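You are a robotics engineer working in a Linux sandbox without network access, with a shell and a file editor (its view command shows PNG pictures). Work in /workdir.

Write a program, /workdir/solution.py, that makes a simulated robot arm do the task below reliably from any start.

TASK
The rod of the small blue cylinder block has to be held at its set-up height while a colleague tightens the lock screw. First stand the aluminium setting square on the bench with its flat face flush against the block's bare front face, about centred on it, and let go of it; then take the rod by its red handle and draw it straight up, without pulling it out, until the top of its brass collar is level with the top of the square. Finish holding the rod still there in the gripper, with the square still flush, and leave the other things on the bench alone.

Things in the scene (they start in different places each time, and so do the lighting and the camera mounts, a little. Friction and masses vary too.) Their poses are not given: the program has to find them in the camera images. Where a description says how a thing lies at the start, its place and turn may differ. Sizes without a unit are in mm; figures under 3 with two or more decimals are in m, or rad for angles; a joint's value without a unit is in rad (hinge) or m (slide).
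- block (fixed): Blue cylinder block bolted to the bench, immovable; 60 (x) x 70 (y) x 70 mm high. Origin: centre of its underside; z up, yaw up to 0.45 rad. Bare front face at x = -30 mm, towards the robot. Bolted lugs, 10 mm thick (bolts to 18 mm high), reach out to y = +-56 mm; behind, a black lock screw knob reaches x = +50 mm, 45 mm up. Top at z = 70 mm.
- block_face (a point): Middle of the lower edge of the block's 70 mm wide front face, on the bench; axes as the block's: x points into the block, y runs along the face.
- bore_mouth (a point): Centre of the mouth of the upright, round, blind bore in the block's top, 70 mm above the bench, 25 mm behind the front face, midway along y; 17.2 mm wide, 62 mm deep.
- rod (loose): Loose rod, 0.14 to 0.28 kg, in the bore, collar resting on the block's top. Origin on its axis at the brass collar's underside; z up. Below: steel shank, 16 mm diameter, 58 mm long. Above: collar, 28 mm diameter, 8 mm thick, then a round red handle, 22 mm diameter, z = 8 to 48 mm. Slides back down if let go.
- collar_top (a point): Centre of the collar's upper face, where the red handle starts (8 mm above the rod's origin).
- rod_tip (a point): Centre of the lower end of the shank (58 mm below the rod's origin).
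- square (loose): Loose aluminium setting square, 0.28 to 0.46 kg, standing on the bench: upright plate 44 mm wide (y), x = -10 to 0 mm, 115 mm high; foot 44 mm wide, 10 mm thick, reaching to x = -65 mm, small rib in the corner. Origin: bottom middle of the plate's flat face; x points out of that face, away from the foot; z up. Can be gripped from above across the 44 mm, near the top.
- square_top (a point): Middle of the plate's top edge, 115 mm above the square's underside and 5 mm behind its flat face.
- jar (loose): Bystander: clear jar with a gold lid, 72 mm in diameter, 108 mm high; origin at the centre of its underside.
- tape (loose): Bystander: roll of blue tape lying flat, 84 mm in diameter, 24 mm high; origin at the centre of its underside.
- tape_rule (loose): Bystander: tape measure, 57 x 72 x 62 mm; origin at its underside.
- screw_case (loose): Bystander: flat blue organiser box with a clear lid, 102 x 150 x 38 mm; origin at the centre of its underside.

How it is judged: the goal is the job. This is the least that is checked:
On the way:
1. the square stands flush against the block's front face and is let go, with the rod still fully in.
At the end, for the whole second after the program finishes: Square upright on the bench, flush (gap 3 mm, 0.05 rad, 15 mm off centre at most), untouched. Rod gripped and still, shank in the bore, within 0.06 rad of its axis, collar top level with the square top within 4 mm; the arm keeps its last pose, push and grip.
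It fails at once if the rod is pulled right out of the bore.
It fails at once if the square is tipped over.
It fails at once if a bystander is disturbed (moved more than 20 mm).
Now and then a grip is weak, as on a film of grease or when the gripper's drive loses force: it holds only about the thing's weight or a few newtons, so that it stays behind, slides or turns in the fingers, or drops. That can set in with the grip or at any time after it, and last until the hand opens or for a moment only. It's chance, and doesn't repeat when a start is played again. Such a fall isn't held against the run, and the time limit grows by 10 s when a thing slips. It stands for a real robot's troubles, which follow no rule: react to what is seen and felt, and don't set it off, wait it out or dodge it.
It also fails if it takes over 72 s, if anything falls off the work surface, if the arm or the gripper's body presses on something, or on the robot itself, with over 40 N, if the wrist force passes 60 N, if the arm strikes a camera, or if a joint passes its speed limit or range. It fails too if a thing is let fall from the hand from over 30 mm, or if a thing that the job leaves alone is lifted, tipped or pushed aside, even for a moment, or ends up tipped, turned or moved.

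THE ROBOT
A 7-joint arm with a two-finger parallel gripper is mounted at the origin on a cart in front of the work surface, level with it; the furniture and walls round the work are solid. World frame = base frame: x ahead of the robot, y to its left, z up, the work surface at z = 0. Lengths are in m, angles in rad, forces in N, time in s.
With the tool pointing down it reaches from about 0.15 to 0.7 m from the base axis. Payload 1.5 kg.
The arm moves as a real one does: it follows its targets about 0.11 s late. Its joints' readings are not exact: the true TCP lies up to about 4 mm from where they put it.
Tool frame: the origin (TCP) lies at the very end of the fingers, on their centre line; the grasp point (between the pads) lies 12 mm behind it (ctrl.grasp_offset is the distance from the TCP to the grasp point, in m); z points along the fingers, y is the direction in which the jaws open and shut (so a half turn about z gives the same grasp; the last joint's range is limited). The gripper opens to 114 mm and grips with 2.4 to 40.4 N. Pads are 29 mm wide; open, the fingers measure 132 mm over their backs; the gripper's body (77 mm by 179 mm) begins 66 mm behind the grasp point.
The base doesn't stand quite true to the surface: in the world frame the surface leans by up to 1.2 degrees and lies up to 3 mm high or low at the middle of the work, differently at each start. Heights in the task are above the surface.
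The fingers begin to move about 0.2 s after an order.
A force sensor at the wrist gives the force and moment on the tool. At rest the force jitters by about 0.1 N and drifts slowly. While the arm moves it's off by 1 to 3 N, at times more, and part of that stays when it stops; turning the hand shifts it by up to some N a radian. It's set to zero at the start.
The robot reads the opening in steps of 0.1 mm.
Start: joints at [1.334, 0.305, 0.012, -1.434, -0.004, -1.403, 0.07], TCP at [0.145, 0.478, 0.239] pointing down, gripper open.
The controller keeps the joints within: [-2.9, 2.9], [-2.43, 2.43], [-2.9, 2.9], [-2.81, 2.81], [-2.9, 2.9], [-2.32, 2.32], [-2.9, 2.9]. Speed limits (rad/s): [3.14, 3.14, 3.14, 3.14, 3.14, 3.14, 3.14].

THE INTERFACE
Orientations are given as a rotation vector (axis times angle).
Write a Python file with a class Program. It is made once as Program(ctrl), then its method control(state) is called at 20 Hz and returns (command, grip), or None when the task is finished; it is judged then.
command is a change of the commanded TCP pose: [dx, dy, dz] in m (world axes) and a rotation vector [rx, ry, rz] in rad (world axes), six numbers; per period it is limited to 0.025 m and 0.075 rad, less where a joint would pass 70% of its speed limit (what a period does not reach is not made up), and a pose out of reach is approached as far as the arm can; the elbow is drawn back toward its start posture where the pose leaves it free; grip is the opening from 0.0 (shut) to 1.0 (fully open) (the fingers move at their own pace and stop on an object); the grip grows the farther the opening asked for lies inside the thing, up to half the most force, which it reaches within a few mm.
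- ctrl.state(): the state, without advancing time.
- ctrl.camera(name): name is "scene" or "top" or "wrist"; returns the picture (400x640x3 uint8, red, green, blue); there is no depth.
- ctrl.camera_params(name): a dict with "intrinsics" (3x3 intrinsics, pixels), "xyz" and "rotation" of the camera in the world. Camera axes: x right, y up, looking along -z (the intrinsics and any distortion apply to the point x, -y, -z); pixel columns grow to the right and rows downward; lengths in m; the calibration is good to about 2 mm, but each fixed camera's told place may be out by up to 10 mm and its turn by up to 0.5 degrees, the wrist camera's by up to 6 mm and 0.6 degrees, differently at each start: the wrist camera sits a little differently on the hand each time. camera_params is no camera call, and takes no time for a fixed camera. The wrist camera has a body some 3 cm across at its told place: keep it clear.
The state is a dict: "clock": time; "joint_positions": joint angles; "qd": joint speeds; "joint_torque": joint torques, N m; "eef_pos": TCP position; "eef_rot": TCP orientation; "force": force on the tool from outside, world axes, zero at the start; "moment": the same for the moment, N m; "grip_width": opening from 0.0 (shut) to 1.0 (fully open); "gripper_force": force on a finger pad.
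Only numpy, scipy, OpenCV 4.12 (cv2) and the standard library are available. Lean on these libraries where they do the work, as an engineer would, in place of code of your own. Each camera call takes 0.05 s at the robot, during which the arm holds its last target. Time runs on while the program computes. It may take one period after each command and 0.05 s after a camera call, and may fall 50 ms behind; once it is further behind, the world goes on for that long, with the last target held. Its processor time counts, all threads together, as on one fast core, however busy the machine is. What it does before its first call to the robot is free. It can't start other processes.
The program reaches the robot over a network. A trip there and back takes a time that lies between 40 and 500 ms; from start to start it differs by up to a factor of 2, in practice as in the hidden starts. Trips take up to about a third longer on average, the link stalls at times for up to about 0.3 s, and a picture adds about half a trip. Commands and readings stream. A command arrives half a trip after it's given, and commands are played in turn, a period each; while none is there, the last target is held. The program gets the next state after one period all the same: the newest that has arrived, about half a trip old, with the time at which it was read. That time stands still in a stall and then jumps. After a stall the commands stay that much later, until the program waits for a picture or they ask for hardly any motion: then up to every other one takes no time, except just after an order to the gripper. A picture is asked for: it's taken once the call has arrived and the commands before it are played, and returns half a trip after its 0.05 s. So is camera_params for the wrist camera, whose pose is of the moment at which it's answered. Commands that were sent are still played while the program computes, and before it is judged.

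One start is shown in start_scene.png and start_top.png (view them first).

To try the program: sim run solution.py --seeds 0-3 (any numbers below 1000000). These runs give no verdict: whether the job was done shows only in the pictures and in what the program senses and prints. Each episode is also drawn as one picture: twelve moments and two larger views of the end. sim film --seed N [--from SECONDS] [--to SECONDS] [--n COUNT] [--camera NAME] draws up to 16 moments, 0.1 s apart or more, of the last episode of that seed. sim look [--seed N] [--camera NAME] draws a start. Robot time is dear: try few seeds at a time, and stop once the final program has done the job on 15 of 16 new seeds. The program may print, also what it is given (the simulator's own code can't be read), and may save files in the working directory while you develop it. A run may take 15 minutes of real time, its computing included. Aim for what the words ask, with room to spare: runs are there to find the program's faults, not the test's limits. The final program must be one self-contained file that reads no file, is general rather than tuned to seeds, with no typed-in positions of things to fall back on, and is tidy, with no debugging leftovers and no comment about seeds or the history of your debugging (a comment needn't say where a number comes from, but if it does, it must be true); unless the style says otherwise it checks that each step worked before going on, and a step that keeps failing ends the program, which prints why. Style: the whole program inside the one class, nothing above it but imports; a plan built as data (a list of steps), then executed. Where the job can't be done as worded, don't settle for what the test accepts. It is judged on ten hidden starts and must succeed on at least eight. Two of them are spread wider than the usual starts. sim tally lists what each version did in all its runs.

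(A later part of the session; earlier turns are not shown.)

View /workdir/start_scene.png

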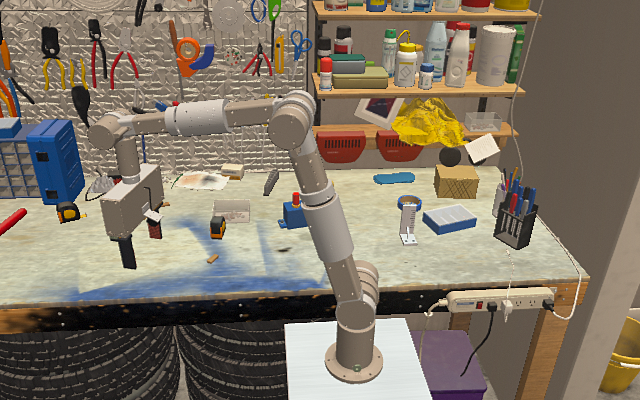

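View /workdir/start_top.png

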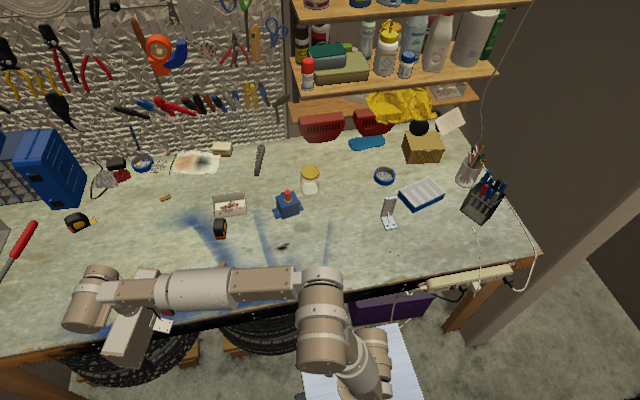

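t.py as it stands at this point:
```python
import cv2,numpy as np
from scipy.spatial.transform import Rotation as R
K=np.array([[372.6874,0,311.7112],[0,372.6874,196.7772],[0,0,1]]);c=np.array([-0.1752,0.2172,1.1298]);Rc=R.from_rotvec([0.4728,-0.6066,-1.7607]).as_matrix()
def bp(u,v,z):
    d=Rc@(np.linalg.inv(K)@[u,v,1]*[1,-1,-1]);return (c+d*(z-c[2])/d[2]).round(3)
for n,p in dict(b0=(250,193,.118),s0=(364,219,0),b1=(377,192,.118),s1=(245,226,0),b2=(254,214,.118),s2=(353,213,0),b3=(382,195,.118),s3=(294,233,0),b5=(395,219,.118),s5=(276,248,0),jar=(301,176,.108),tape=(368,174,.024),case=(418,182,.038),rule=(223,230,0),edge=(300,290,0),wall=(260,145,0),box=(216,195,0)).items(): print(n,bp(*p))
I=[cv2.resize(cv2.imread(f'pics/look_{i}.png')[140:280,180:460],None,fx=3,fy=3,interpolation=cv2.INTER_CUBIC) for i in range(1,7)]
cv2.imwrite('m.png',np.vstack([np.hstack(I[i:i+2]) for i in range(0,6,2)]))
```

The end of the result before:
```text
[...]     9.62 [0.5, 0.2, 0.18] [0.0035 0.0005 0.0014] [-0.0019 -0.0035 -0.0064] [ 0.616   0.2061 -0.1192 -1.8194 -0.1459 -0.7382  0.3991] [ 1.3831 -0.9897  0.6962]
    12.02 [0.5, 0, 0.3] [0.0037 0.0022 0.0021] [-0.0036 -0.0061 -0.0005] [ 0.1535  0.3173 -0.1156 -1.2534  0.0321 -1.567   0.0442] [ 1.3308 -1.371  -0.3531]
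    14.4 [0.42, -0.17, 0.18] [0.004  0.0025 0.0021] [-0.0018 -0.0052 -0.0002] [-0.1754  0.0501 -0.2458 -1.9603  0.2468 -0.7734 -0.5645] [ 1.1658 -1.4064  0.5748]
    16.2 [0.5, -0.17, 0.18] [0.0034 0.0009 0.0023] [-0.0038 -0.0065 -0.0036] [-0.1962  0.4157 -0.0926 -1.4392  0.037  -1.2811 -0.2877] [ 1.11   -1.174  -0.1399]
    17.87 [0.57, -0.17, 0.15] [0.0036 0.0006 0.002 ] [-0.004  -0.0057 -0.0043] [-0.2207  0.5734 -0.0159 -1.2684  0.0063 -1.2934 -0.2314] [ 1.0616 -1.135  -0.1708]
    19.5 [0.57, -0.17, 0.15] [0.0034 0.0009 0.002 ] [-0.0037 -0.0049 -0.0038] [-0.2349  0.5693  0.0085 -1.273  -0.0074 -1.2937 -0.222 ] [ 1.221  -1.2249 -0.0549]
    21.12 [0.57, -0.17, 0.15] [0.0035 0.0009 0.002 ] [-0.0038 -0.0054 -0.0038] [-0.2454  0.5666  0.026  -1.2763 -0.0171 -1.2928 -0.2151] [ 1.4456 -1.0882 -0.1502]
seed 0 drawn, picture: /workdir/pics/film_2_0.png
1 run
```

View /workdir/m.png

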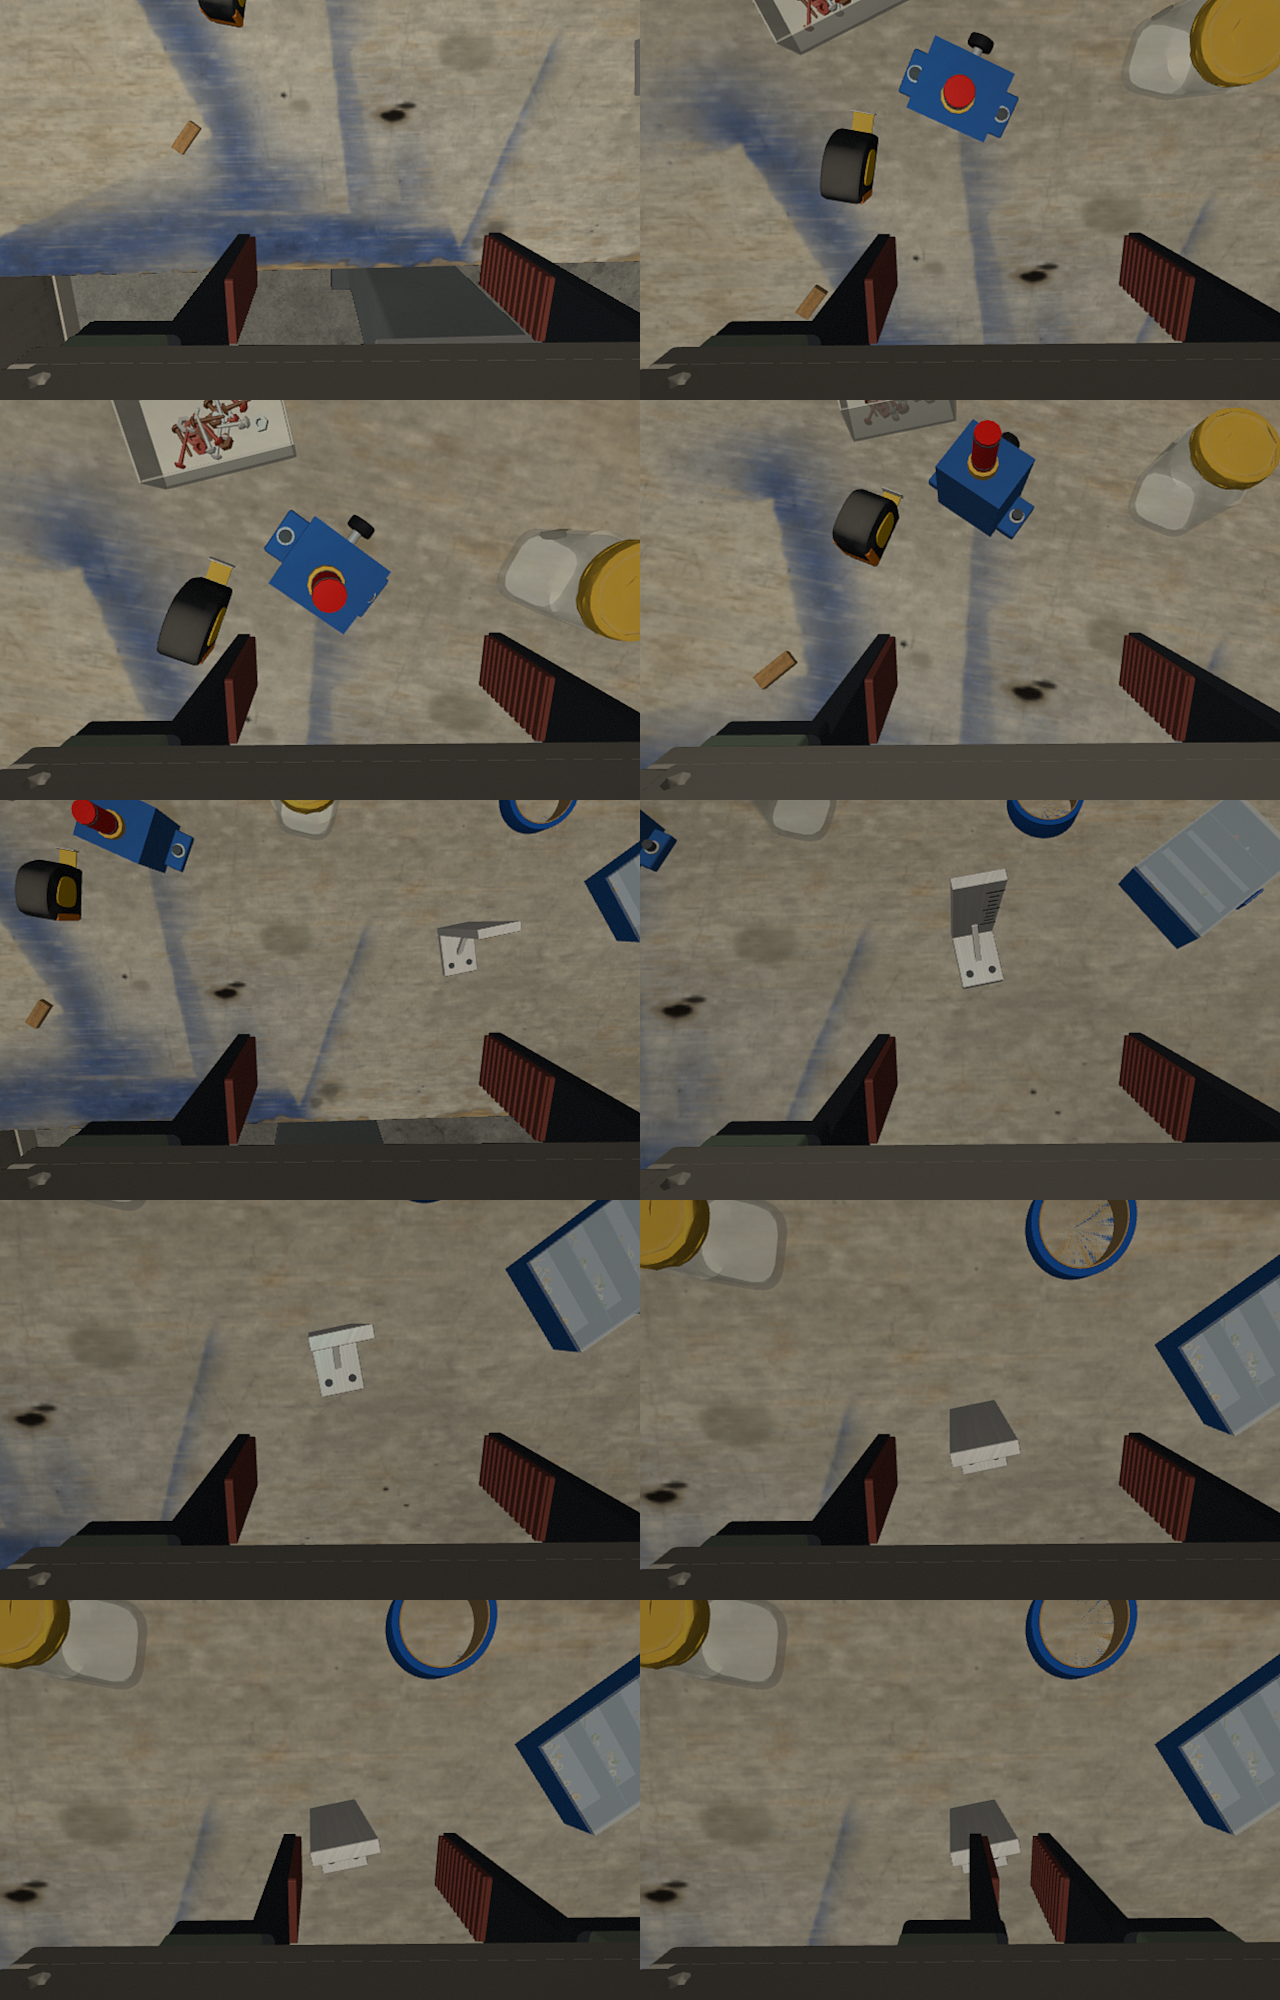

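```bash
cd /workdir; python3 -c "
import cv2,numpy as np,pickle
L,P=pickle.load(open('d/p1.pk','rb'))
I=[p[1][...,::-1] for p in P[3:]]
z=lambda im,x,y,w=130,h=130: cv2.resize((255*(im[y:y+h,x:x+w]/255.)**.6).astype(np.uint8),None,fx=5,fy=5,interpolation=cv2.INTER_CUBIC)
cv2.imwrite('m.png',np.vstack([np.hstack([z(I[6],160,220),z(I[6],465,220),z(I[9],315,220)]),np.hstack([z(I[5],280,65),z(I[3],280,15),z(I[2],260,105)])]))"
mkdir -p looks; time (for s in $(seq 10 57); do f=$(sim look --seed $s --camera top | awk '{print $2}'); mv $f looks/top_$s.png; done); sim tally
```

View /workdir/m.png

```text
version 1, p0.py: 1 runs, on seeds 0; peak wrist force 0 N, highest fall 0 mm, largest shift of a thing to be left alone 0 mm
version 2, p1.py: 1 runs, on seeds 0; peak wrist force 2 N, highest fall 0 mm, largest shift of a thing to be left alone 0 mm
The program as it stands hasn't run.

real	2m40.956s
user	0m1.568s
sys	0m0.374s
```

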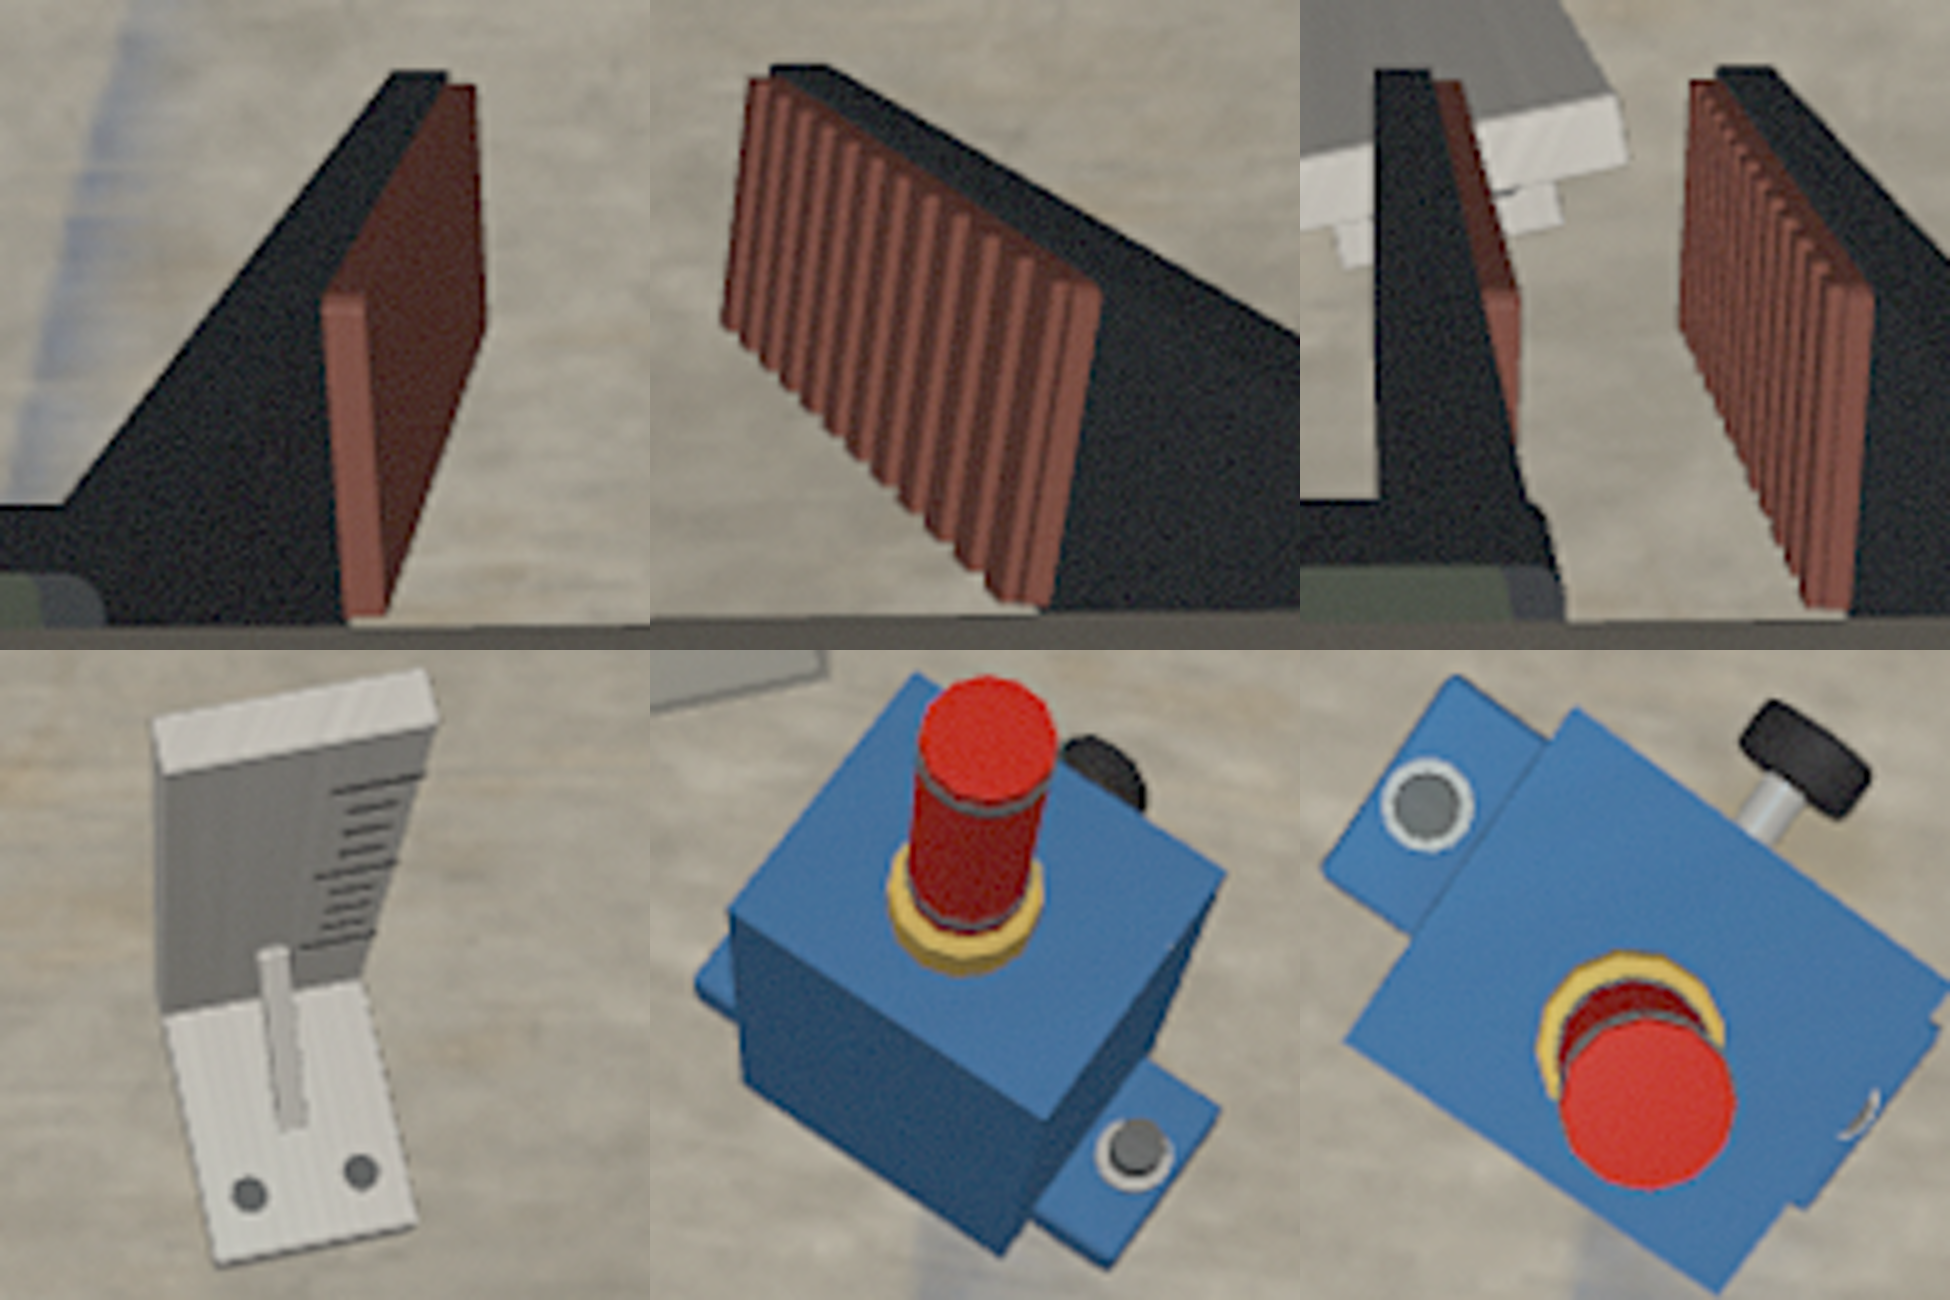

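```bash
cd /workdir; cat > t.py <<'E'
import cv2,numpy as np,pickle
from scipy.spatial.transform import Rotation as R
L,P=pickle.load(open('d/p1.pk','rb'))
_,im0,cp,_=P[0];K=cp['intrinsics'];c=cp['xyz'];Rc=R.from_rotvec(cp['rotation']).as_matrix()
sift=cv2.SIFT_create(contrastThreshold=.01);g=lambda i:cv2.cvtColor(i,cv2.COLOR_BGR2GRAY)
k0,d0=sift.detectAndCompute(g(im0[...,::-1].copy()),None)
out=[];cams={}
for s in range(10,58):
    im=cv2.imread(f'looks/top_{s}.png');k,d=sift.detectAndCompute(g(im),None)
    m=[a for a,b in cv2.BFMatcher().knnMatch(d0,d,2) if a.distance<.75*b.distance]
    a=np.float32([k0[x.queryIdx].pt for x in m]);b=np.float32([k[x.trainIdx].pt for x in m])
    H,_=cv2.findHomography(a,b,cv2.RANSAC,2)
    X,Y=np.meshgrid(np.linspace(.85,.3,165),np.linspace(.55,-.55,330),indexing='ij')
    q=((np.stack([X,Y,0*X],-1)-c)@Rc*[1,-1,-1])@K.T@H.T;q=(q[...,:2]/q[...,2:]).astype('f')
    o=cv2.remap(im,q,None,cv2.INTER_CUBIC);cv2.putText(o,str(s),(2,160),0,.5,(255,255,255));out.append(o);cams[s]=H
pickle.dump(cams,open('d/H.pk','wb'))
cv2.imwrite('m.png',np.vstack([np.hstack(out[i:i+6]) for i in range(0,48,6)]))
E
python3 t.py
```

View /workdir/m.png

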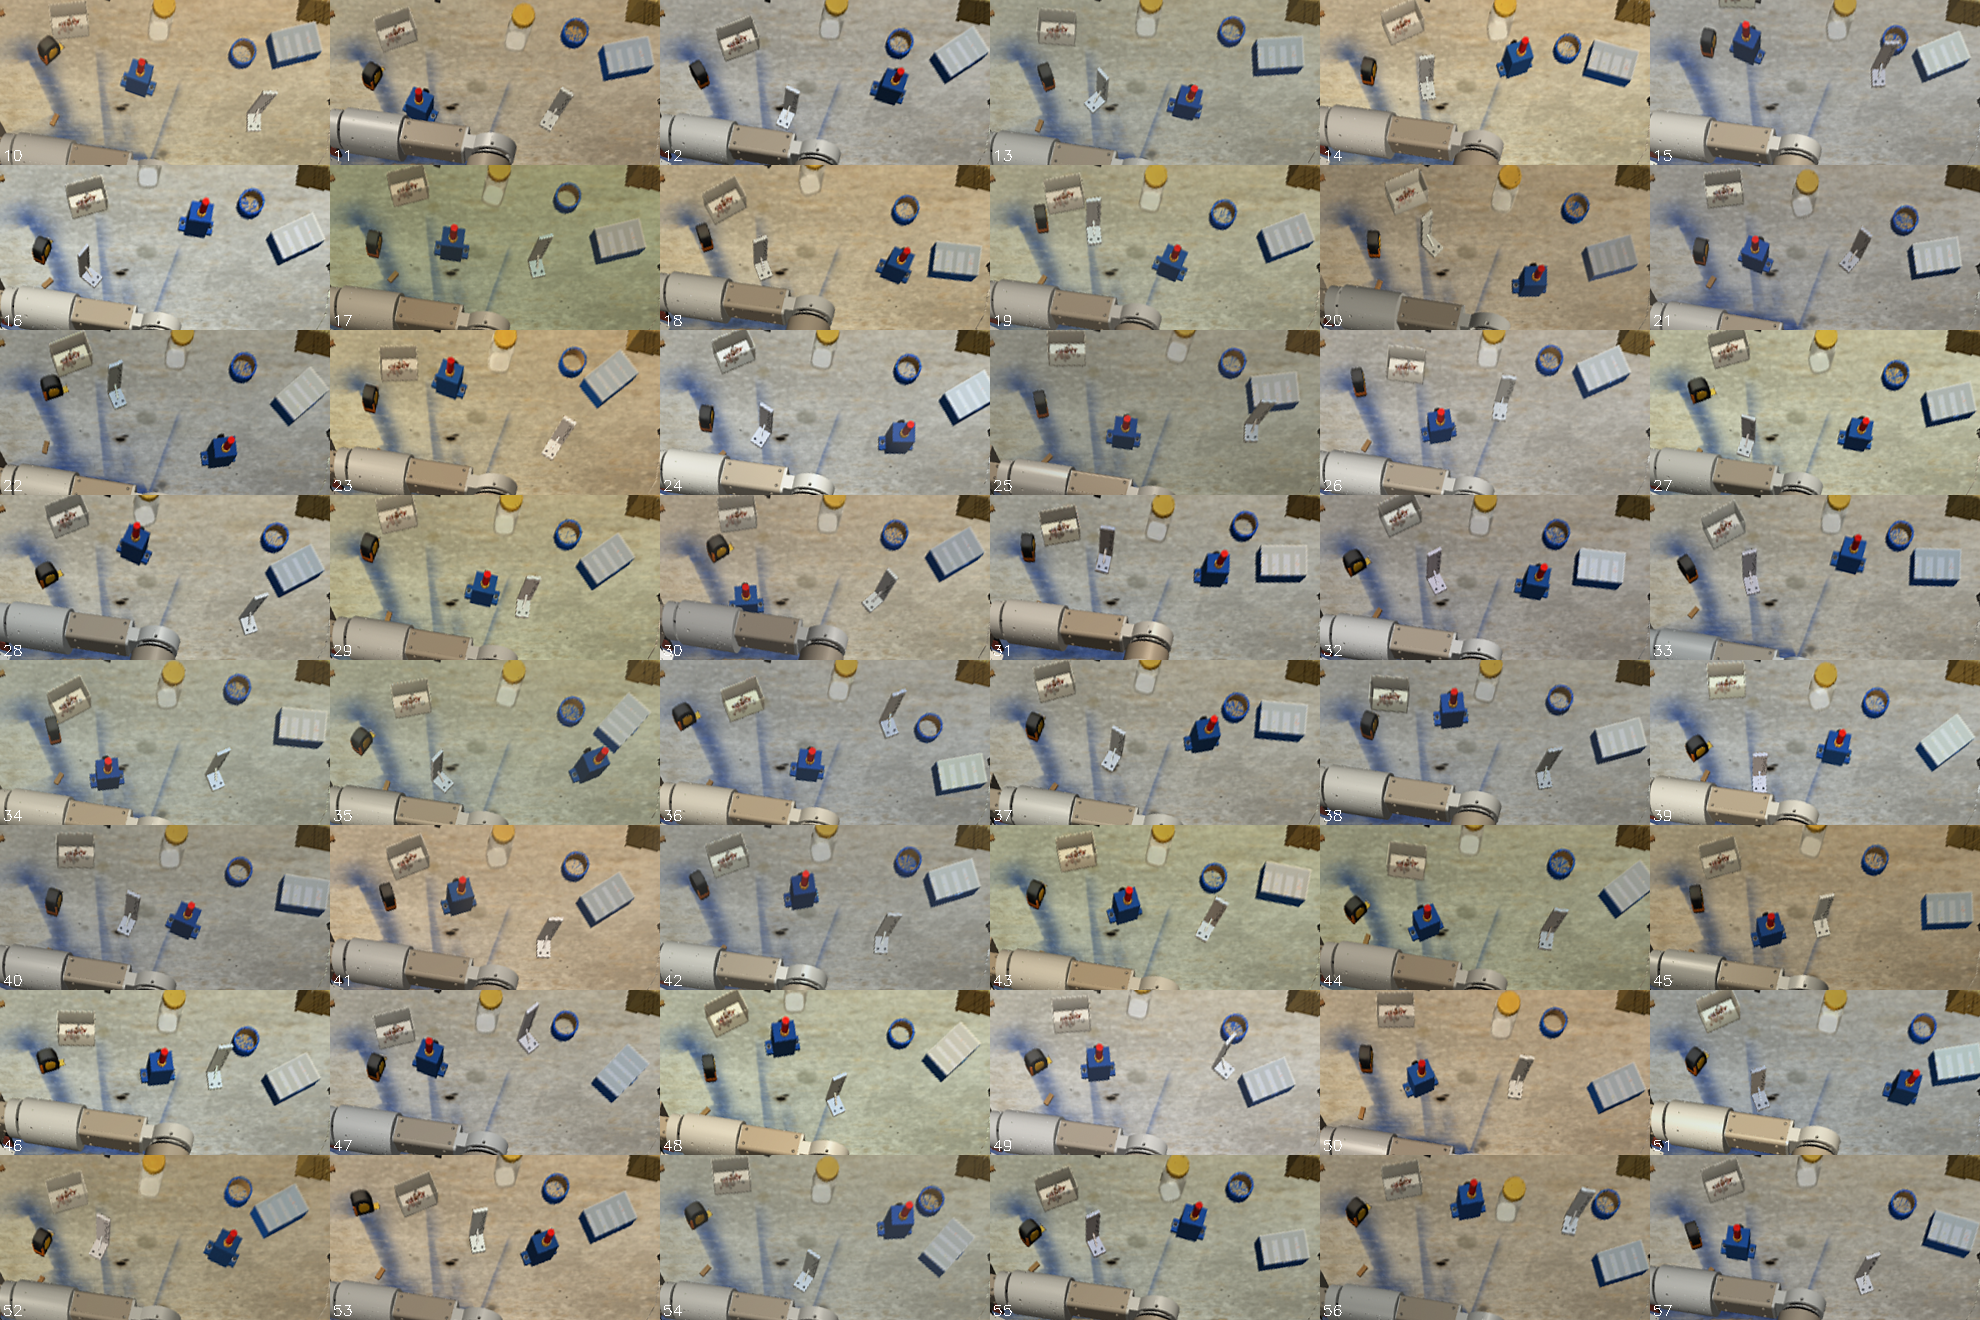

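```bash
cd /workdir; cat > t.py <<'E'
import cv2,numpy as np,pickle
from scipy.spatial.transform import Rotation as R
from scipy.optimize import least_squares
np.set_printoptions(precision=2,suppress=True,linewidth=200)
L,P=pickle.load(open('d/p1.pk','rb'))
for i,(st,p,r,g) in enumerate(L):
    if i<4 or 45<i<100 or i>len(L)-46: print(i,round(st['clock'],3),p*1e3,(st['eef_pos']-p)*1e3,st['force'],st['moment']*10,round(st['grip_width']*114,1),g,np.abs(st['qd']).max().round(3))
for n,im,cp,st in P[2:]:
    Rt=R.from_rotvec(st['eef_rot']);print(Rt.inv().apply(cp['xyz']-st['eef_pos'])*1e3,(Rt.inv()*R.from_rotvec(cp['rotation'])).as_rotvec()*100,st['grip_width']*114)
# pad corners
cp,st=P[9][2:];K=cp['intrinsics'];Rt=R.from_rotvec(st['eef_rot']);t0=Rt.inv().apply(cp['xyz']-st['eef_pos'])*1e3;R0=Rt.inv()*R.from_rotvec(cp['rotation'])
f=lambda x0,u,v:(x0+u/5-.5,220+v/5-.5)
w=P[12][3]['grip_width']*57
def obs(a):
    Lp,tp,hb,tb,zp=a
    return [((14.5,-57,-zp),f(160,475,86)),((-14.5,-57,-zp),f(160,488,328)),((14.5,-57,-Lp),f(160,365,293)),((-14.5,-57,-Lp),f(160,386,614)),((14.5,-57-tp,-Lp),f(160,323,296)),
    ((hb,-57-tp,0),f(160,448,71)),((hb,-57-tp-tb,0),f(160,391,71)),((hb,57+tp,0),f(465,771-650,65)),((hb,57+tp+tb,0),f(465,828-650,64)),
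    ((14.5,57,-zp),f(465,100,78)),((-14.5,57,-zp),f(465,72,326)),((14.5,57+tp,-Lp),f(465,450,282)),((-14.5,57+tp,-Lp),f(465,402,607)),
    ((14.5,w,-zp),f(315,390,80)),((-14.5,w,-zp),f(315,379,328)),((hb,w+tp,0),f(315,417,67)),((hb,w+tp+tb,0),f(315,473,67)),((hb,-w-tp,0),f(315,132,69)),((hb,-w-tp-tb,0),f(315,75,69)),((14.5,-w,-zp),f(315,162,81)),((14.5,w+tp,-Lp),f(315,573,284))]
def res(x):
    o=obs(x[6:]);X=np.array([a for a,b in o]);U=np.array([b for a,b in o])
    q=(R.from_rotvec(x[3:6])*R0).inv().apply(X-t0-x[:3])*[1,-1,-1]@K.T
    return np.r_[(q[:,:2]/q[:,2:]-U).ravel(),x[-1]*.5]
s=least_squares(res,[0]*6+[45,3,15,5,0]);print(s.x[:3],s.x[3:6]*57.3,s.x[6:],s.fun)
E
python3 t.py
```

```text
0 0.0 [141.77 477.54 236.5 ] [0. 0. 0.] [0. 0. 0.] [-0.02 -0.01 -0.03] 114.0 1.0 0.004
1 1.092 [141.77 477.54 236.5 ] [-0.    0.01  0.02] [-0.02  0.05 -0.  ] [ 0.04 -0.03 -0.03] 114.0 1.0 0.002
2 1.133 [142.27 477.04 236.57] [-0.5   0.51 -0.05] [ 0.03  0.05 -0.03] [0.06 0.   0.02] 114.0 1.0 0.001
3 1.2 [143.74 475.58 236.76] [-1.97  1.97 -0.24] [ 0.02  0.05 -0.09] [-0.04  0.02  0.01] 114.0 1.0 0.001
46 3.342 [400. 220. 270.] [ 3.11 -0.56  2.28] [ 1.22 -1.43 -0.14] [-0.44 -0.39 -0.19] 114.0 1.0 0.109
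47 3.408 [400. 220. 270.] [3.19 0.11 2.05] [ 0.79 -1.48  0.15] [-0.54 -0.42 -0.21] 114.0 1.0 0.108
48 3.458 [400. 220. 270.] [3.21 0.81 1.85] [ 1.12 -1.2   0.1 ] [-0.46 -0.41 -0.16] 114.0 1.0 0.104
49 3.508 [400. 220. 270.] [3.11 1.6  1.66] [ 1.27 -1.1  -0.27] [-0.5  -0.38 -0.15] 114.0 1.0 0.104
50 3.558 [400. 220. 270.] [2.96 2.55 1.48] [ 1.31 -1.67 -0.21] [-0.51 -0.42 -0.15] 114.0 1.0 0.097
51 3.608 [400. 220. 270.] [2.79 3.56 1.24] [ 0.67 -0.3  -0.65] [ 0.18 -0.09 -0.2 ] 114.0 1.0 0.1
52 3.65 [400. 220. 270.] [3.23 3.24 1.12] [ 0.98 -1.31 -0.43] [-0.64 -0.43 -0.14] 114.0 1.0 0.082
53 3.683 [400. 220. 270.] [3.57 2.95 1.14] [ 1.2  -1.39 -0.05] [-0.6  -0.4  -0.15] 114.0 1.0 0.086
54 4.283 [400. 220. 270.] [3.6  0.87 2.11] [ 1.21 -1.11 -0.12] [-0.43 -0.44 -0.14] 114.0 1.0 0.002
55 4.333 [401.31 219.93 269.49] [2.27 0.93 2.61] [ 1.15 -1.1  -0.07] [-0.47 -0.44 -0.1 ] 114.0 1.0 0.002
56 4.383 [405.04 219.72 268.04] [-1.48  1.13  4.05] [ 1.15 -1.12 -0.1 ] [-0.42 -0.43 -0.16] 114.0 1.0 0.002
57 4.433 [410.94 219.39 265.75] [-7.39  1.45  6.33] [ 1.11 -1.06 -0.1 ] [-0.4  -0.44 -0.15] 114.0 1.0 0.01
58 4.483 [418.72 218.96 262.72] [-15.05   1.95   9.31] [ 1.02 -0.87 -0.17] [-0.34 -0.32 -0.13] 114.0 1.0 0.039
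59 4.525 [428.13 218.44 259.06] [-24.1    2.29  12.9 ] [ 1.31 -0.88 -0.19] [-0.53 -0.51 -0.04] 114.0 1.0 0.054
60 4.575 [438.88 217.84 254.88] [-34.31   2.39  16.89] [ 0.81 -0.62  0.22] [-0.03 -0.19 -0.26] 114.0 1.0 0.114
61 4.625 [450.71 217.18 250.28] [-45.02   1.12  20.2 ] [-0.83 -2.57  0.41] [-1.51  1.76 -0.08] 114.0 1.0 0.191
62 4.683 [463.36 216.48 245.36] [-49.61   1.98  22.59] [ 0.64 -2.8   0.8 ] [-0.52 -0.45 -0.16] 114.0 1.0 0.283
63 4.733 [476.55 215.75 240.23] [-55.03   2.75  24.82] [ 1.01 -1.69  1.18] [-0.49  0.16 -0.11] 114.0 1.0 0.357
64 4.775 [490. 215. 235.] [-60.76   3.19  26.99] [ 0.33 -1.98  0.25] [-0.36 -0.28 -0.11] 114.0 1.0 0.385
65 4.817 [503.45 214.25 229.77] [-65.98   3.61  29.06] [ 1.06 -1.42 -0.38] [-0.37 -0.39 -0.09] 114.0 1.0 0.412
66 4.883 [516.64 213.52 224.64] [-65.31   3.45  28.65] [ 0.98 -2.35  0.81] [-0.49  0.19 -0.14] 114.0 1.0 0.488
67 4.925 [529.28 212.82 219.72] [-67.52   3.71  29.64] [ 1.51 -0.96  1.01] [-0.37 -0.39 -0.1 ] 114.0 1.0 0.523
68 4.975 [541.12 212.16 215.12] [-66.63   3.63  29.25] [ 1.21 -2.04  0.2 ] [-0.53 -0.29 -0.12] 114.0 1.0 0.549
69 5.033 [551.88 211.56 210.94] [-61.92   3.33  27.37] [ 1.61 -1.67 -0.74] [-0.47 -0.45 -0.11] 114.0 1.0 0.565
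70 5.083 [561.28 211.04 207.28] [-57.83   3.12  25.78] [ 1.12 -1.52 -1.52] [-0.54 -0.45 -0.13] 114.0 1.0 0.577
71 5.133 [569.06 210.61 204.25] [-51.92   2.99  23.63] [-0.61 -1.8  -1.98] [-0.54 -0.39 -0.2 ] 114.0 1.0 0.586
72 5.183 [574.96 210.28 201.96] [-43.94   3.13  20.91] [ 1.46 -3.43 -1.07] [-0.5  -0.77 -0.12] 114.0 1.0 0.586
73 5.225 [578.69 210.07 200.51] [-37.75   2.97  18.43] [ 2.85 -2.52 -0.02] [-0.41 -0.71 -0.18] 114.0 1.0 0.56
74 5.275 [580. 210. 200.] [-28.34   2.18  14.48] [ 1.53 -2.42 -0.43] [-0.56 -0.74 -0.17] 114.0 1.0 0.531
75 5.333 [580. 210. 200.] [-17.01   1.14   9.93] [ 1.77 -1.26 -0.75] [-0.32 -0.87 -0.11] 114.0 1.0 0.457
76 5.383 [580. 210. 200.] [-8.93 -0.14  6.69] [ 1.41 -0.69 -0.34] [-0.3 -1.  -0.1] 114.0 1.0 0.375
77 5.433 [580. 210. 200.] [-2.48 -1.86  4.16] [ 1.71 -1.   -0.42] [-0.22 -0.95 -0.1 ] 114.0 1.0 0.267
78 5.483 [580. 210. 200.] [ 1.48 -3.45  2.64] [ 1.72 -2.61 -0.13] [-1.35 -1.07 -0.13] 114.0 1.0 0.16
79 5.533 [580. 210. 200.] [ 3.01 -2.55  1.99] [ 1.79 -1.57  0.06] [-0.63 -0.84 -0.19] 114.0 1.0 0.102
80 5.575 [580. 210. 200.] [ 3.43 -1.58  1.98] [ 1.09 -1.06  0.1 ] [-0.36 -0.5  -0.18] 114.0 1.0 0.086
81 5.633 [580. 210. 200.] [ 3.61 -0.57  2.29] [ 0.81 -1.09  0.08] [-0.5  -0.37 -0.13] 114.0 1.0 0.072
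82 5.683 [580. 210. 200.] [3.53 0.5  2.25] [ 1.64 -1.11  0.51] [-0.6  -0.64 -0.16] 114.0 1.0 0.072
83 5.733 [580. 210. 200.] [3.13 1.79 2.03] [ 1.67 -1.69  0.43] [-0.66 -0.47 -0.13] 114.0 1.0 0.069
84 5.758 [580. 210. 200.] [2.99 2.5  1.99] [ 1.4  -1.83  0.23] [-0.58 -0.41 -0.14] 114.0 1.0 0.066
85 5.8 [580. 210. 200.] [2.7  3.89 1.78] [ 1.25 -0.41  0.11] [ 0.38 -0.24 -0.14] 114.0 1.0 0.075
86 5.85 [580. 210. 200.] [2.92 3.64 1.58] [ 1.24 -1.23 -0.29] [-0.44 -0.35 -0.1 ] 114.0 1.0 0.055
87 5.925 [580. 210. 200.] [3.53 2.72 1.47] [ 1.5  -1.37  0.38] [-0.68 -0.42 -0.24] 114.0 1.0 0.06
88 6.483 [580. 210. 200.] [3.73 0.9  1.73] [ 1.14 -1.17 -0.05] [-0.52 -0.46 -0.24] 114.0 1.0 0.008
89 6.525 [582.4  210.   198.63] [1.27 0.88 3.2 ] [ 1.14 -1.26 -0.09] [-0.41 -0.45 -0.21] 114.0 1.0 0.006
90 6.592 [588.83 210.   194.95] [-5.24  0.86  6.98] [ 1.23 -1.13 -0.15] [-0.56 -0.41 -0.17] 114.0 1.0 0.003
91 6.633 [598.15 210.   189.63] [-14.58   0.84  12.35] [ 1.21 -1.09 -0.02] [-0.48 -0.47 -0.12] 114.0 1.0 0.004
92 6.667 [609.19 210.   183.32] [-25.65   0.83  18.69] [ 1.33 -1.22 -0.08] [-0.51 -0.4  -0.25] 114.0 1.0 0.011
93 6.742 [620.81 210.   176.68] [-37.11   0.82  25.2 ] [ 1.   -0.92 -0.24] [-0.16 -0.42 -0.18] 114.0 1.0 0.18
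94 6.792 [631.85 210.   170.37] [-46.8    0.05  30.96] [-2.61 -2.61  0.56] [-1.33  2.69 -0.14] 114.0 1.0 0.33
95 6.817 [641.17 210.   165.05] [-51.83   0.49  35.12] [ 0.97 -1.6   0.54] [-0.28 -0.03 -0.22] 114.0 1.0 0.409
96 6.883 [647.6  210.   161.37] [-46.22   0.95  33.06] [ 1.93 -1.06  1.9 ] [-0.24 -0.42 -0.21] 114.0 1.0 0.507
97 6.933 [650. 210. 160.] [-40.04   0.52  28.95] [ 0.57 -0.85  1.3 ] [-0.36 -0.05 -0.14] 114.0 1.0 0.594
98 6.992 [650. 210. 160.] [-27.58   0.48  21.85] [ 1.45 -1.44  0.88] [-0.46 -0.34 -0.16] 114.0 1.0 0.642
99 7.042 [650. 210. 160.] [-15.74   0.83  15.59] [ 2.34 -1.55  0.23] [-0.11 -1.48 -0.08] 114.0 1.0 0.608
261 17.767 [ 570. -170.  150.] [3.45 0.58 2.15] [ 0.87 -1.24 -0.26] [-0.49 -0.39 -0.09] 114.0 1.0 0.031
262 17.817 [ 570. -170.  150.] [3.53 0.6  2.1 ] [ 0.96 -1.29 -0.13] [-0.46 -0.37 -0.09] 114.0 1.0 0.029
263 17.867 [ 570. -170.  150.] [3.62 0.63 2.05] [ 1.06 -1.13 -0.17] [-0.55 -0.35 -0.21] 114.0 1.0 0.031
264 18.525 [ 570. -170.  150.] [4.16 0.73 1.76] [ 1.1  -1.24  0.  ] [-0.53 -0.41 -0.23] 114.0 0.6 0.001
265 18.583 [ 570. -170.  150.] [4.16 0.73 1.76] [ 1.11 -1.25 -0.02] [-0.49 -0.41 -0.1 ] 114.0 0.6 0.001
266 18.633 [ 570. -170.  150.] [4.16 0.73 1.76] [ 1.15 -1.25 -0.18] [-0.5  -0.46 -0.11] 114.0 0.6 0.001
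267 18.683 [ 570. -170.  150.] [4.11 0.75 1.76] [ 1.02 -1.16 -0.08] [-0.48 -0.42 -0.15] 114.0 0.6 0.006
268 18.725 [ 570. -170.  150.] [4.07 0.75 1.74] [ 1.14 -1.2  -0.02] [-0.53 -0.52 -0.12] 114.0 0.6 0.009
269 18.775 [ 570. -170.  150.] [3.94 0.81 1.55] [ 1.16 -1.24  0.13] [-0.52 -0.42 -0.16] 114.0 0.6 0.019
270 18.817 [ 570. -170.  150.] [3.82 0.85 1.37] [ 1.08 -0.78 -0.03] [-0.54 -0.29 -0.22] 114.0 0.6 0.02
271 18.883 [ 570. -170.  150.] [3.68 0.88 1.12] [ 1.3  -1.1   0.02] [-0.56 -0.53 -0.13] 113.2 0.6 0.022
272 18.933 [ 570. -170.  150.] [3.55 0.92 1.02] [ 1.29 -1.16 -0.27] [-0.53 -0.48 -0.19] 109.5 0.6 0.021
273 18.958 [ 570. -170.  150.] [3.51 0.92 1.06] [ 1.22 -1.2  -0.06] [-0.58 -0.5  -0.14] 107.0 0.6 0.024
274 19.008 [ 570. -170.  150.] [3.5  0.9  1.23] [ 1.19 -1.43 -0.21] [-0.52 -0.44 -0.17] 101.8 0.6 0.023
275 19.067 [ 570. -170.  150.] [3.47 0.89 1.43] [ 1.1  -1.36 -0.12] [-0.52 -0.51 -0.08] 95.3 0.6 0.023
276 19.117 [ 570. -170.  150.] [3.44 0.89 1.59] [ 1.2  -1.32  0.12] [-0.55 -0.53 -0.16] 89.7 0.6 0.021
277 19.183 [ 570. -170.  150.] [3.42 0.9  1.75] [ 1.13 -1.32  0.11] [-0.58 -0.57 -0.12] 82.3 0.6 0.021
278 19.225 [ 570. -170.  150.] [3.41 0.9  1.82] [ 1.21 -1.19  0.12] [-0.55 -0.49 -0.2 ] 77.5 0.6 0.017
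279 19.275 [ 570. -170.  150.] [3.4  0.9  1.89] [ 1.15 -1.22 -0.05] [-0.52 -0.47 -0.16] 72.2 0.6 0.018
280 19.333 [ 570. -170.  150.] [3.39 0.91 1.95] [ 1.15 -1.24 -0.23] [-0.49 -0.48 -0.17] 69.5 0.6 0.02
281 19.383 [ 570. -170.  150.] [3.38 0.91 1.98] [ 1.2  -1.18 -0.06] [-0.58 -0.42 -0.16] 68.7 0.6 0.019
282 19.408 [ 570. -170.  150.] [3.37 0.92 1.99] [ 1.2  -1.23 -0.07] [-0.5  -0.51 -0.16] 68.6 0.6 0.02
283 19.458 [ 570. -170.  150.] [3.36 0.92 2.01] [ 1.2  -1.2  -0.04] [-0.49 -0.51 -0.2 ] 68.5 0.6 0.02
284 19.5 [ 570. -170.  150.] [3.35 0.92 2.02] [ 1.22 -1.22 -0.05] [-0.45 -0.44 -0.13] 68.5 0.6 0.018
285 20.1 [ 570. -170.  150.] [3.49 0.89 2.02] [ 1.23 -1.22  0.  ] [-0.47 -0.61 -0.15] 68.4 0.2 0.002
286 20.167 [ 570. -170.  150.] [3.49 0.89 2.02] [ 1.25 -1.18 -0.  ] [-0.56 -0.53 -0.17] 68.4 0.2 0.001
287 20.217 [ 570. -170.  150.] [3.49 0.89 2.02] [ 1.25 -1.19  0.01] [-0.49 -0.46 -0.12] 68.4 0.2 0.002
288 20.267 [ 570. -170.  150.] [3.49 0.89 2.02] [ 1.29 -1.15 -0.03] [-0.5  -0.47 -0.11] 68.4 0.2 0.001
289 20.283 [ 570. -170.  150.] [3.49 0.89 2.02] [ 1.21 -1.24  0.01] [-0.47 -0.51 -0.13] 68.4 0.2 0.001
290 20.358 [ 570. -170.  150.] [3.54 0.89 2.  ] [ 1.2  -1.18 -0.03] [-0.51 -0.44 -0.18] 68.4 0.2 0.014
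291 20.392 [ 570. -170.  150.] [3.56 0.9  1.98] [ 1.33 -1.2   0.13] [-0.51 -0.52 -0.17] 68.4 0.2 0.014
292 20.458 [ 570. -170.  150.] [3.44 0.93 1.95] [ 1.24 -1.17 -0.07] [-0.46 -0.48 -0.14] 68.0 0.2 0.014
293 20.517 [ 570. -170.  150.] [3.45 0.91 2.  ] [ 1.26 -1.26  0.01] [-0.45 -0.57 -0.2 ] 63.8 0.2 0.014
294 20.55 [ 570. -170.  150.] [3.44 0.91 2.02] [ 1.29 -1.23 -0.07] [-0.47 -0.43 -0.2 ] 60.5 0.2 0.015
295 20.592 [ 570. -170.  150.] [3.45 0.9  2.03] [ 1.5  -1.25 -0.08] [-0.51 -0.51 -0.18] 56.1 0.2 0.014
296 20.658 [ 570. -170.  150.] [3.5  0.89 2.04] [ 1.36 -1.22 -0.14] [-0.46 -0.48 -0.2 ] 48.8 0.2 0.015
297 20.692 [ 570. -170.  150.] [3.49 0.89 2.04] [ 1.43 -1.21  0.03] [-0.51 -0.54 -0.16] 45.1 0.2 0.014
298 20.767 [ 570. -170.  150.] [3.48 0.89 2.04] [ 1.32 -1.17 -0.04] [-0.51 -0.47 -0.12] 36.6 0.2 0.013
299 20.817 [ 570. -170.  150.] [3.48 0.89 2.04] [ 1.4  -1.19 -0.05] [-0.45 -0.52 -0.16] 31.1 0.2 0.014
300 20.858 [ 570. -170.  150.] [3.48 0.89 2.03] [ 1.4  -1.26 -0.01] [-0.59 -0.44 -0.18] 26.5 0.2 0.013
301 20.908 [ 570. -170.  150.] [3.48 0.89 2.03] [ 1.37 -1.17 -0.08] [-0.47 -0.5  -0.17] 24.2 0.2 0.014
302 20.967 [ 570. -170.  150.] [3.47 0.89 2.03] [ 1.39 -1.22 -0.13] [-0.52 -0.5  -0.19] 23.2 0.2 0.014
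303 21.017 [ 570. -170.  150.] [3.47 0.89 2.02] [ 1.29 -1.15 -0.02] [-0.43 -0.5  -0.09] 23.0 0.2 0.015
304 21.058 [ 570. -170.  150.] [3.47 0.89 2.02] [ 1.36 -1.24 -0.04] [-0.5  -0.52 -0.21] 22.8 0.2 0.013
305 21.117 [ 570. -170.  150.] [3.52 0.88 2.02] [ 1.45 -1.09 -0.15] [-0.55 -0.62 -0.16] 22.8 0.2 0.013
[  65.64  -23.31 -164.55] [209.48 209.52  24.93] 114.00698529411767
[  65.65  -23.31 -164.55] [209.48 209.52  24.93] 114.00698529411767
[  65.67  -23.32 -164.52] [209.48 209.52  24.93] 114.00698529411767
[  65.65  -23.31 -164.55] [209.48 209.52  24.93] 114.00698529411767
[  65.65  -23.31 -164.55] [209.48 209.52  24.93] 114.00698529411767
[  65.65  -23.31 -164.55] [209.48 209.52  24.93] 114.00698529411767
[  65.65  -23.31 -164.55] [209.48 209.53  24.93] 114.00698529411767
[  65.65  -23.32 -164.55] [209.48 209.52  24.93] 114.00698529411767
[  65.65  -23.31 -164.55] [209.48 209.53  24.93] 114.00698529411767
[  65.65  -23.31 -164.55] [209.48 209.52  24.93] 68.35110294117648
[  65.65  -23.31 -164.55] [209.48 209.52  24.93] 22.82794117647059
[ 6.17 -2.19  1.17] [-0.02 -0.68  0.42] [48.63  3.51 13.95  5.35  2.53] [ 0.63 -2.12  0.98  2.5   0.33 -0.89  1.29  3.51 -0.85 -1.42  0.01  0.27  0.79  0.34  0.66 -0.3  -0.11 -0.18  0.39 -2.21 -0.34  1.31 -0.4  -1.01 -3.01  2.75  0.48 -1.93  0.07  1.55  0.93 -0.03  0.36
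 -0.11 -1.32  0.   -0.54  0.08  0.08 -1.79  0.31 -0.51  1.26]
```

```bash
cd /workdir; sed -i 's/^    if i<4 or.*/    pass/; s/^    Rt=R.from_rotvec(st\[.eef_rot.\]);print.*/    pass/; s/Lp,tp,hb,tb,zp=a/Lp,tp,hb,tb,hp,zp=a/; s/14\.5/hp/g; s/\[45,3,15,5,0\]/[45,3,15,5,13,0]/' t.py; python3 t.py
cat > k.py <<'E'
import numpy as np,pickle
from scipy.spatial.transform import Rotation as R
from scipy.optimize import least_squares
np.set_printoptions(precision=4,suppress=True,linewidth=200)
L,P=pickle.load(open('d/p1.pk','rb'))
Q=np.array([l[0]['joint_positions'] for l in L]);X=np.array([l[0]['eef_pos'] for l in L])
import itertools
def fk(q,a,sg):
    r=R.identity(len(q));p=np.zeros((len(q),3))
    for i,ax in enumerate('zyzyzyz'):
        r=r*R.from_euler(ax,sg[i]*q[:,i]+(a[8] if 0 else 0))
        if i in(0,2,4,6): p=p+r.apply([a[4+i//2] if i<6 else 0,0,a[i//2]])
    return p
for sg in itertools.product([1,-1],repeat=2):
    g=[1,1,1,sg[0],1,sg[1],1]
    s=least_squares(lambda a:(fk(Q,a,g)-X).ravel(),[.3,.4,.4,.2,0,0,0]);print(g,s.x,np.abs(s.fun).max())
E
python3 k.py
```

```text
[ 1.22 -3.4   1.26] [-0.4   0.95  0.17] [48.48  2.88 14.25  5.64 13.2   1.21] [ 0.28 -0.22 -0.06  0.55 -0.33 -0.1  -0.46  0.54  0.07 -0.65  0.23  0.03  0.28  0.09  0.26 -0.07  0.09  0.07 -0.33  0.11 -0.02 -0.49  0.16  0.06 -0.54 -0.4   0.19  0.22  0.1  -0.32  0.11  0.02  0.19
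 -0.04 -0.09 -0.07  0.   -0.01 -0.14  0.27  0.27  0.45  0.6 ]
[1, 1, 1, 1, 1, 1, 1] [-0.0075  0.4354  0.335  -0.0459  0.0068  0.7241 -0.1333] 0.0868867600693356
[1, 1, 1, 1, 1, -1, 1] [ 0.0897  0.2397  0.4623 -0.1466 -0.0034  0.8512  0.1413] 0.07027287103329377
[1, 1, 1, -1, 1, 1, 1] [-0.0125  0.4154  0.3047  0.1286 -0.0506  0.1282  0.1563] 0.06873804369385039
[1, 1, 1, -1, 1, -1, 1] [ 0.2413  0.4863  0.4647  0.3685 -0.1373  0.021   0.0062] 0.03737037844265649
```

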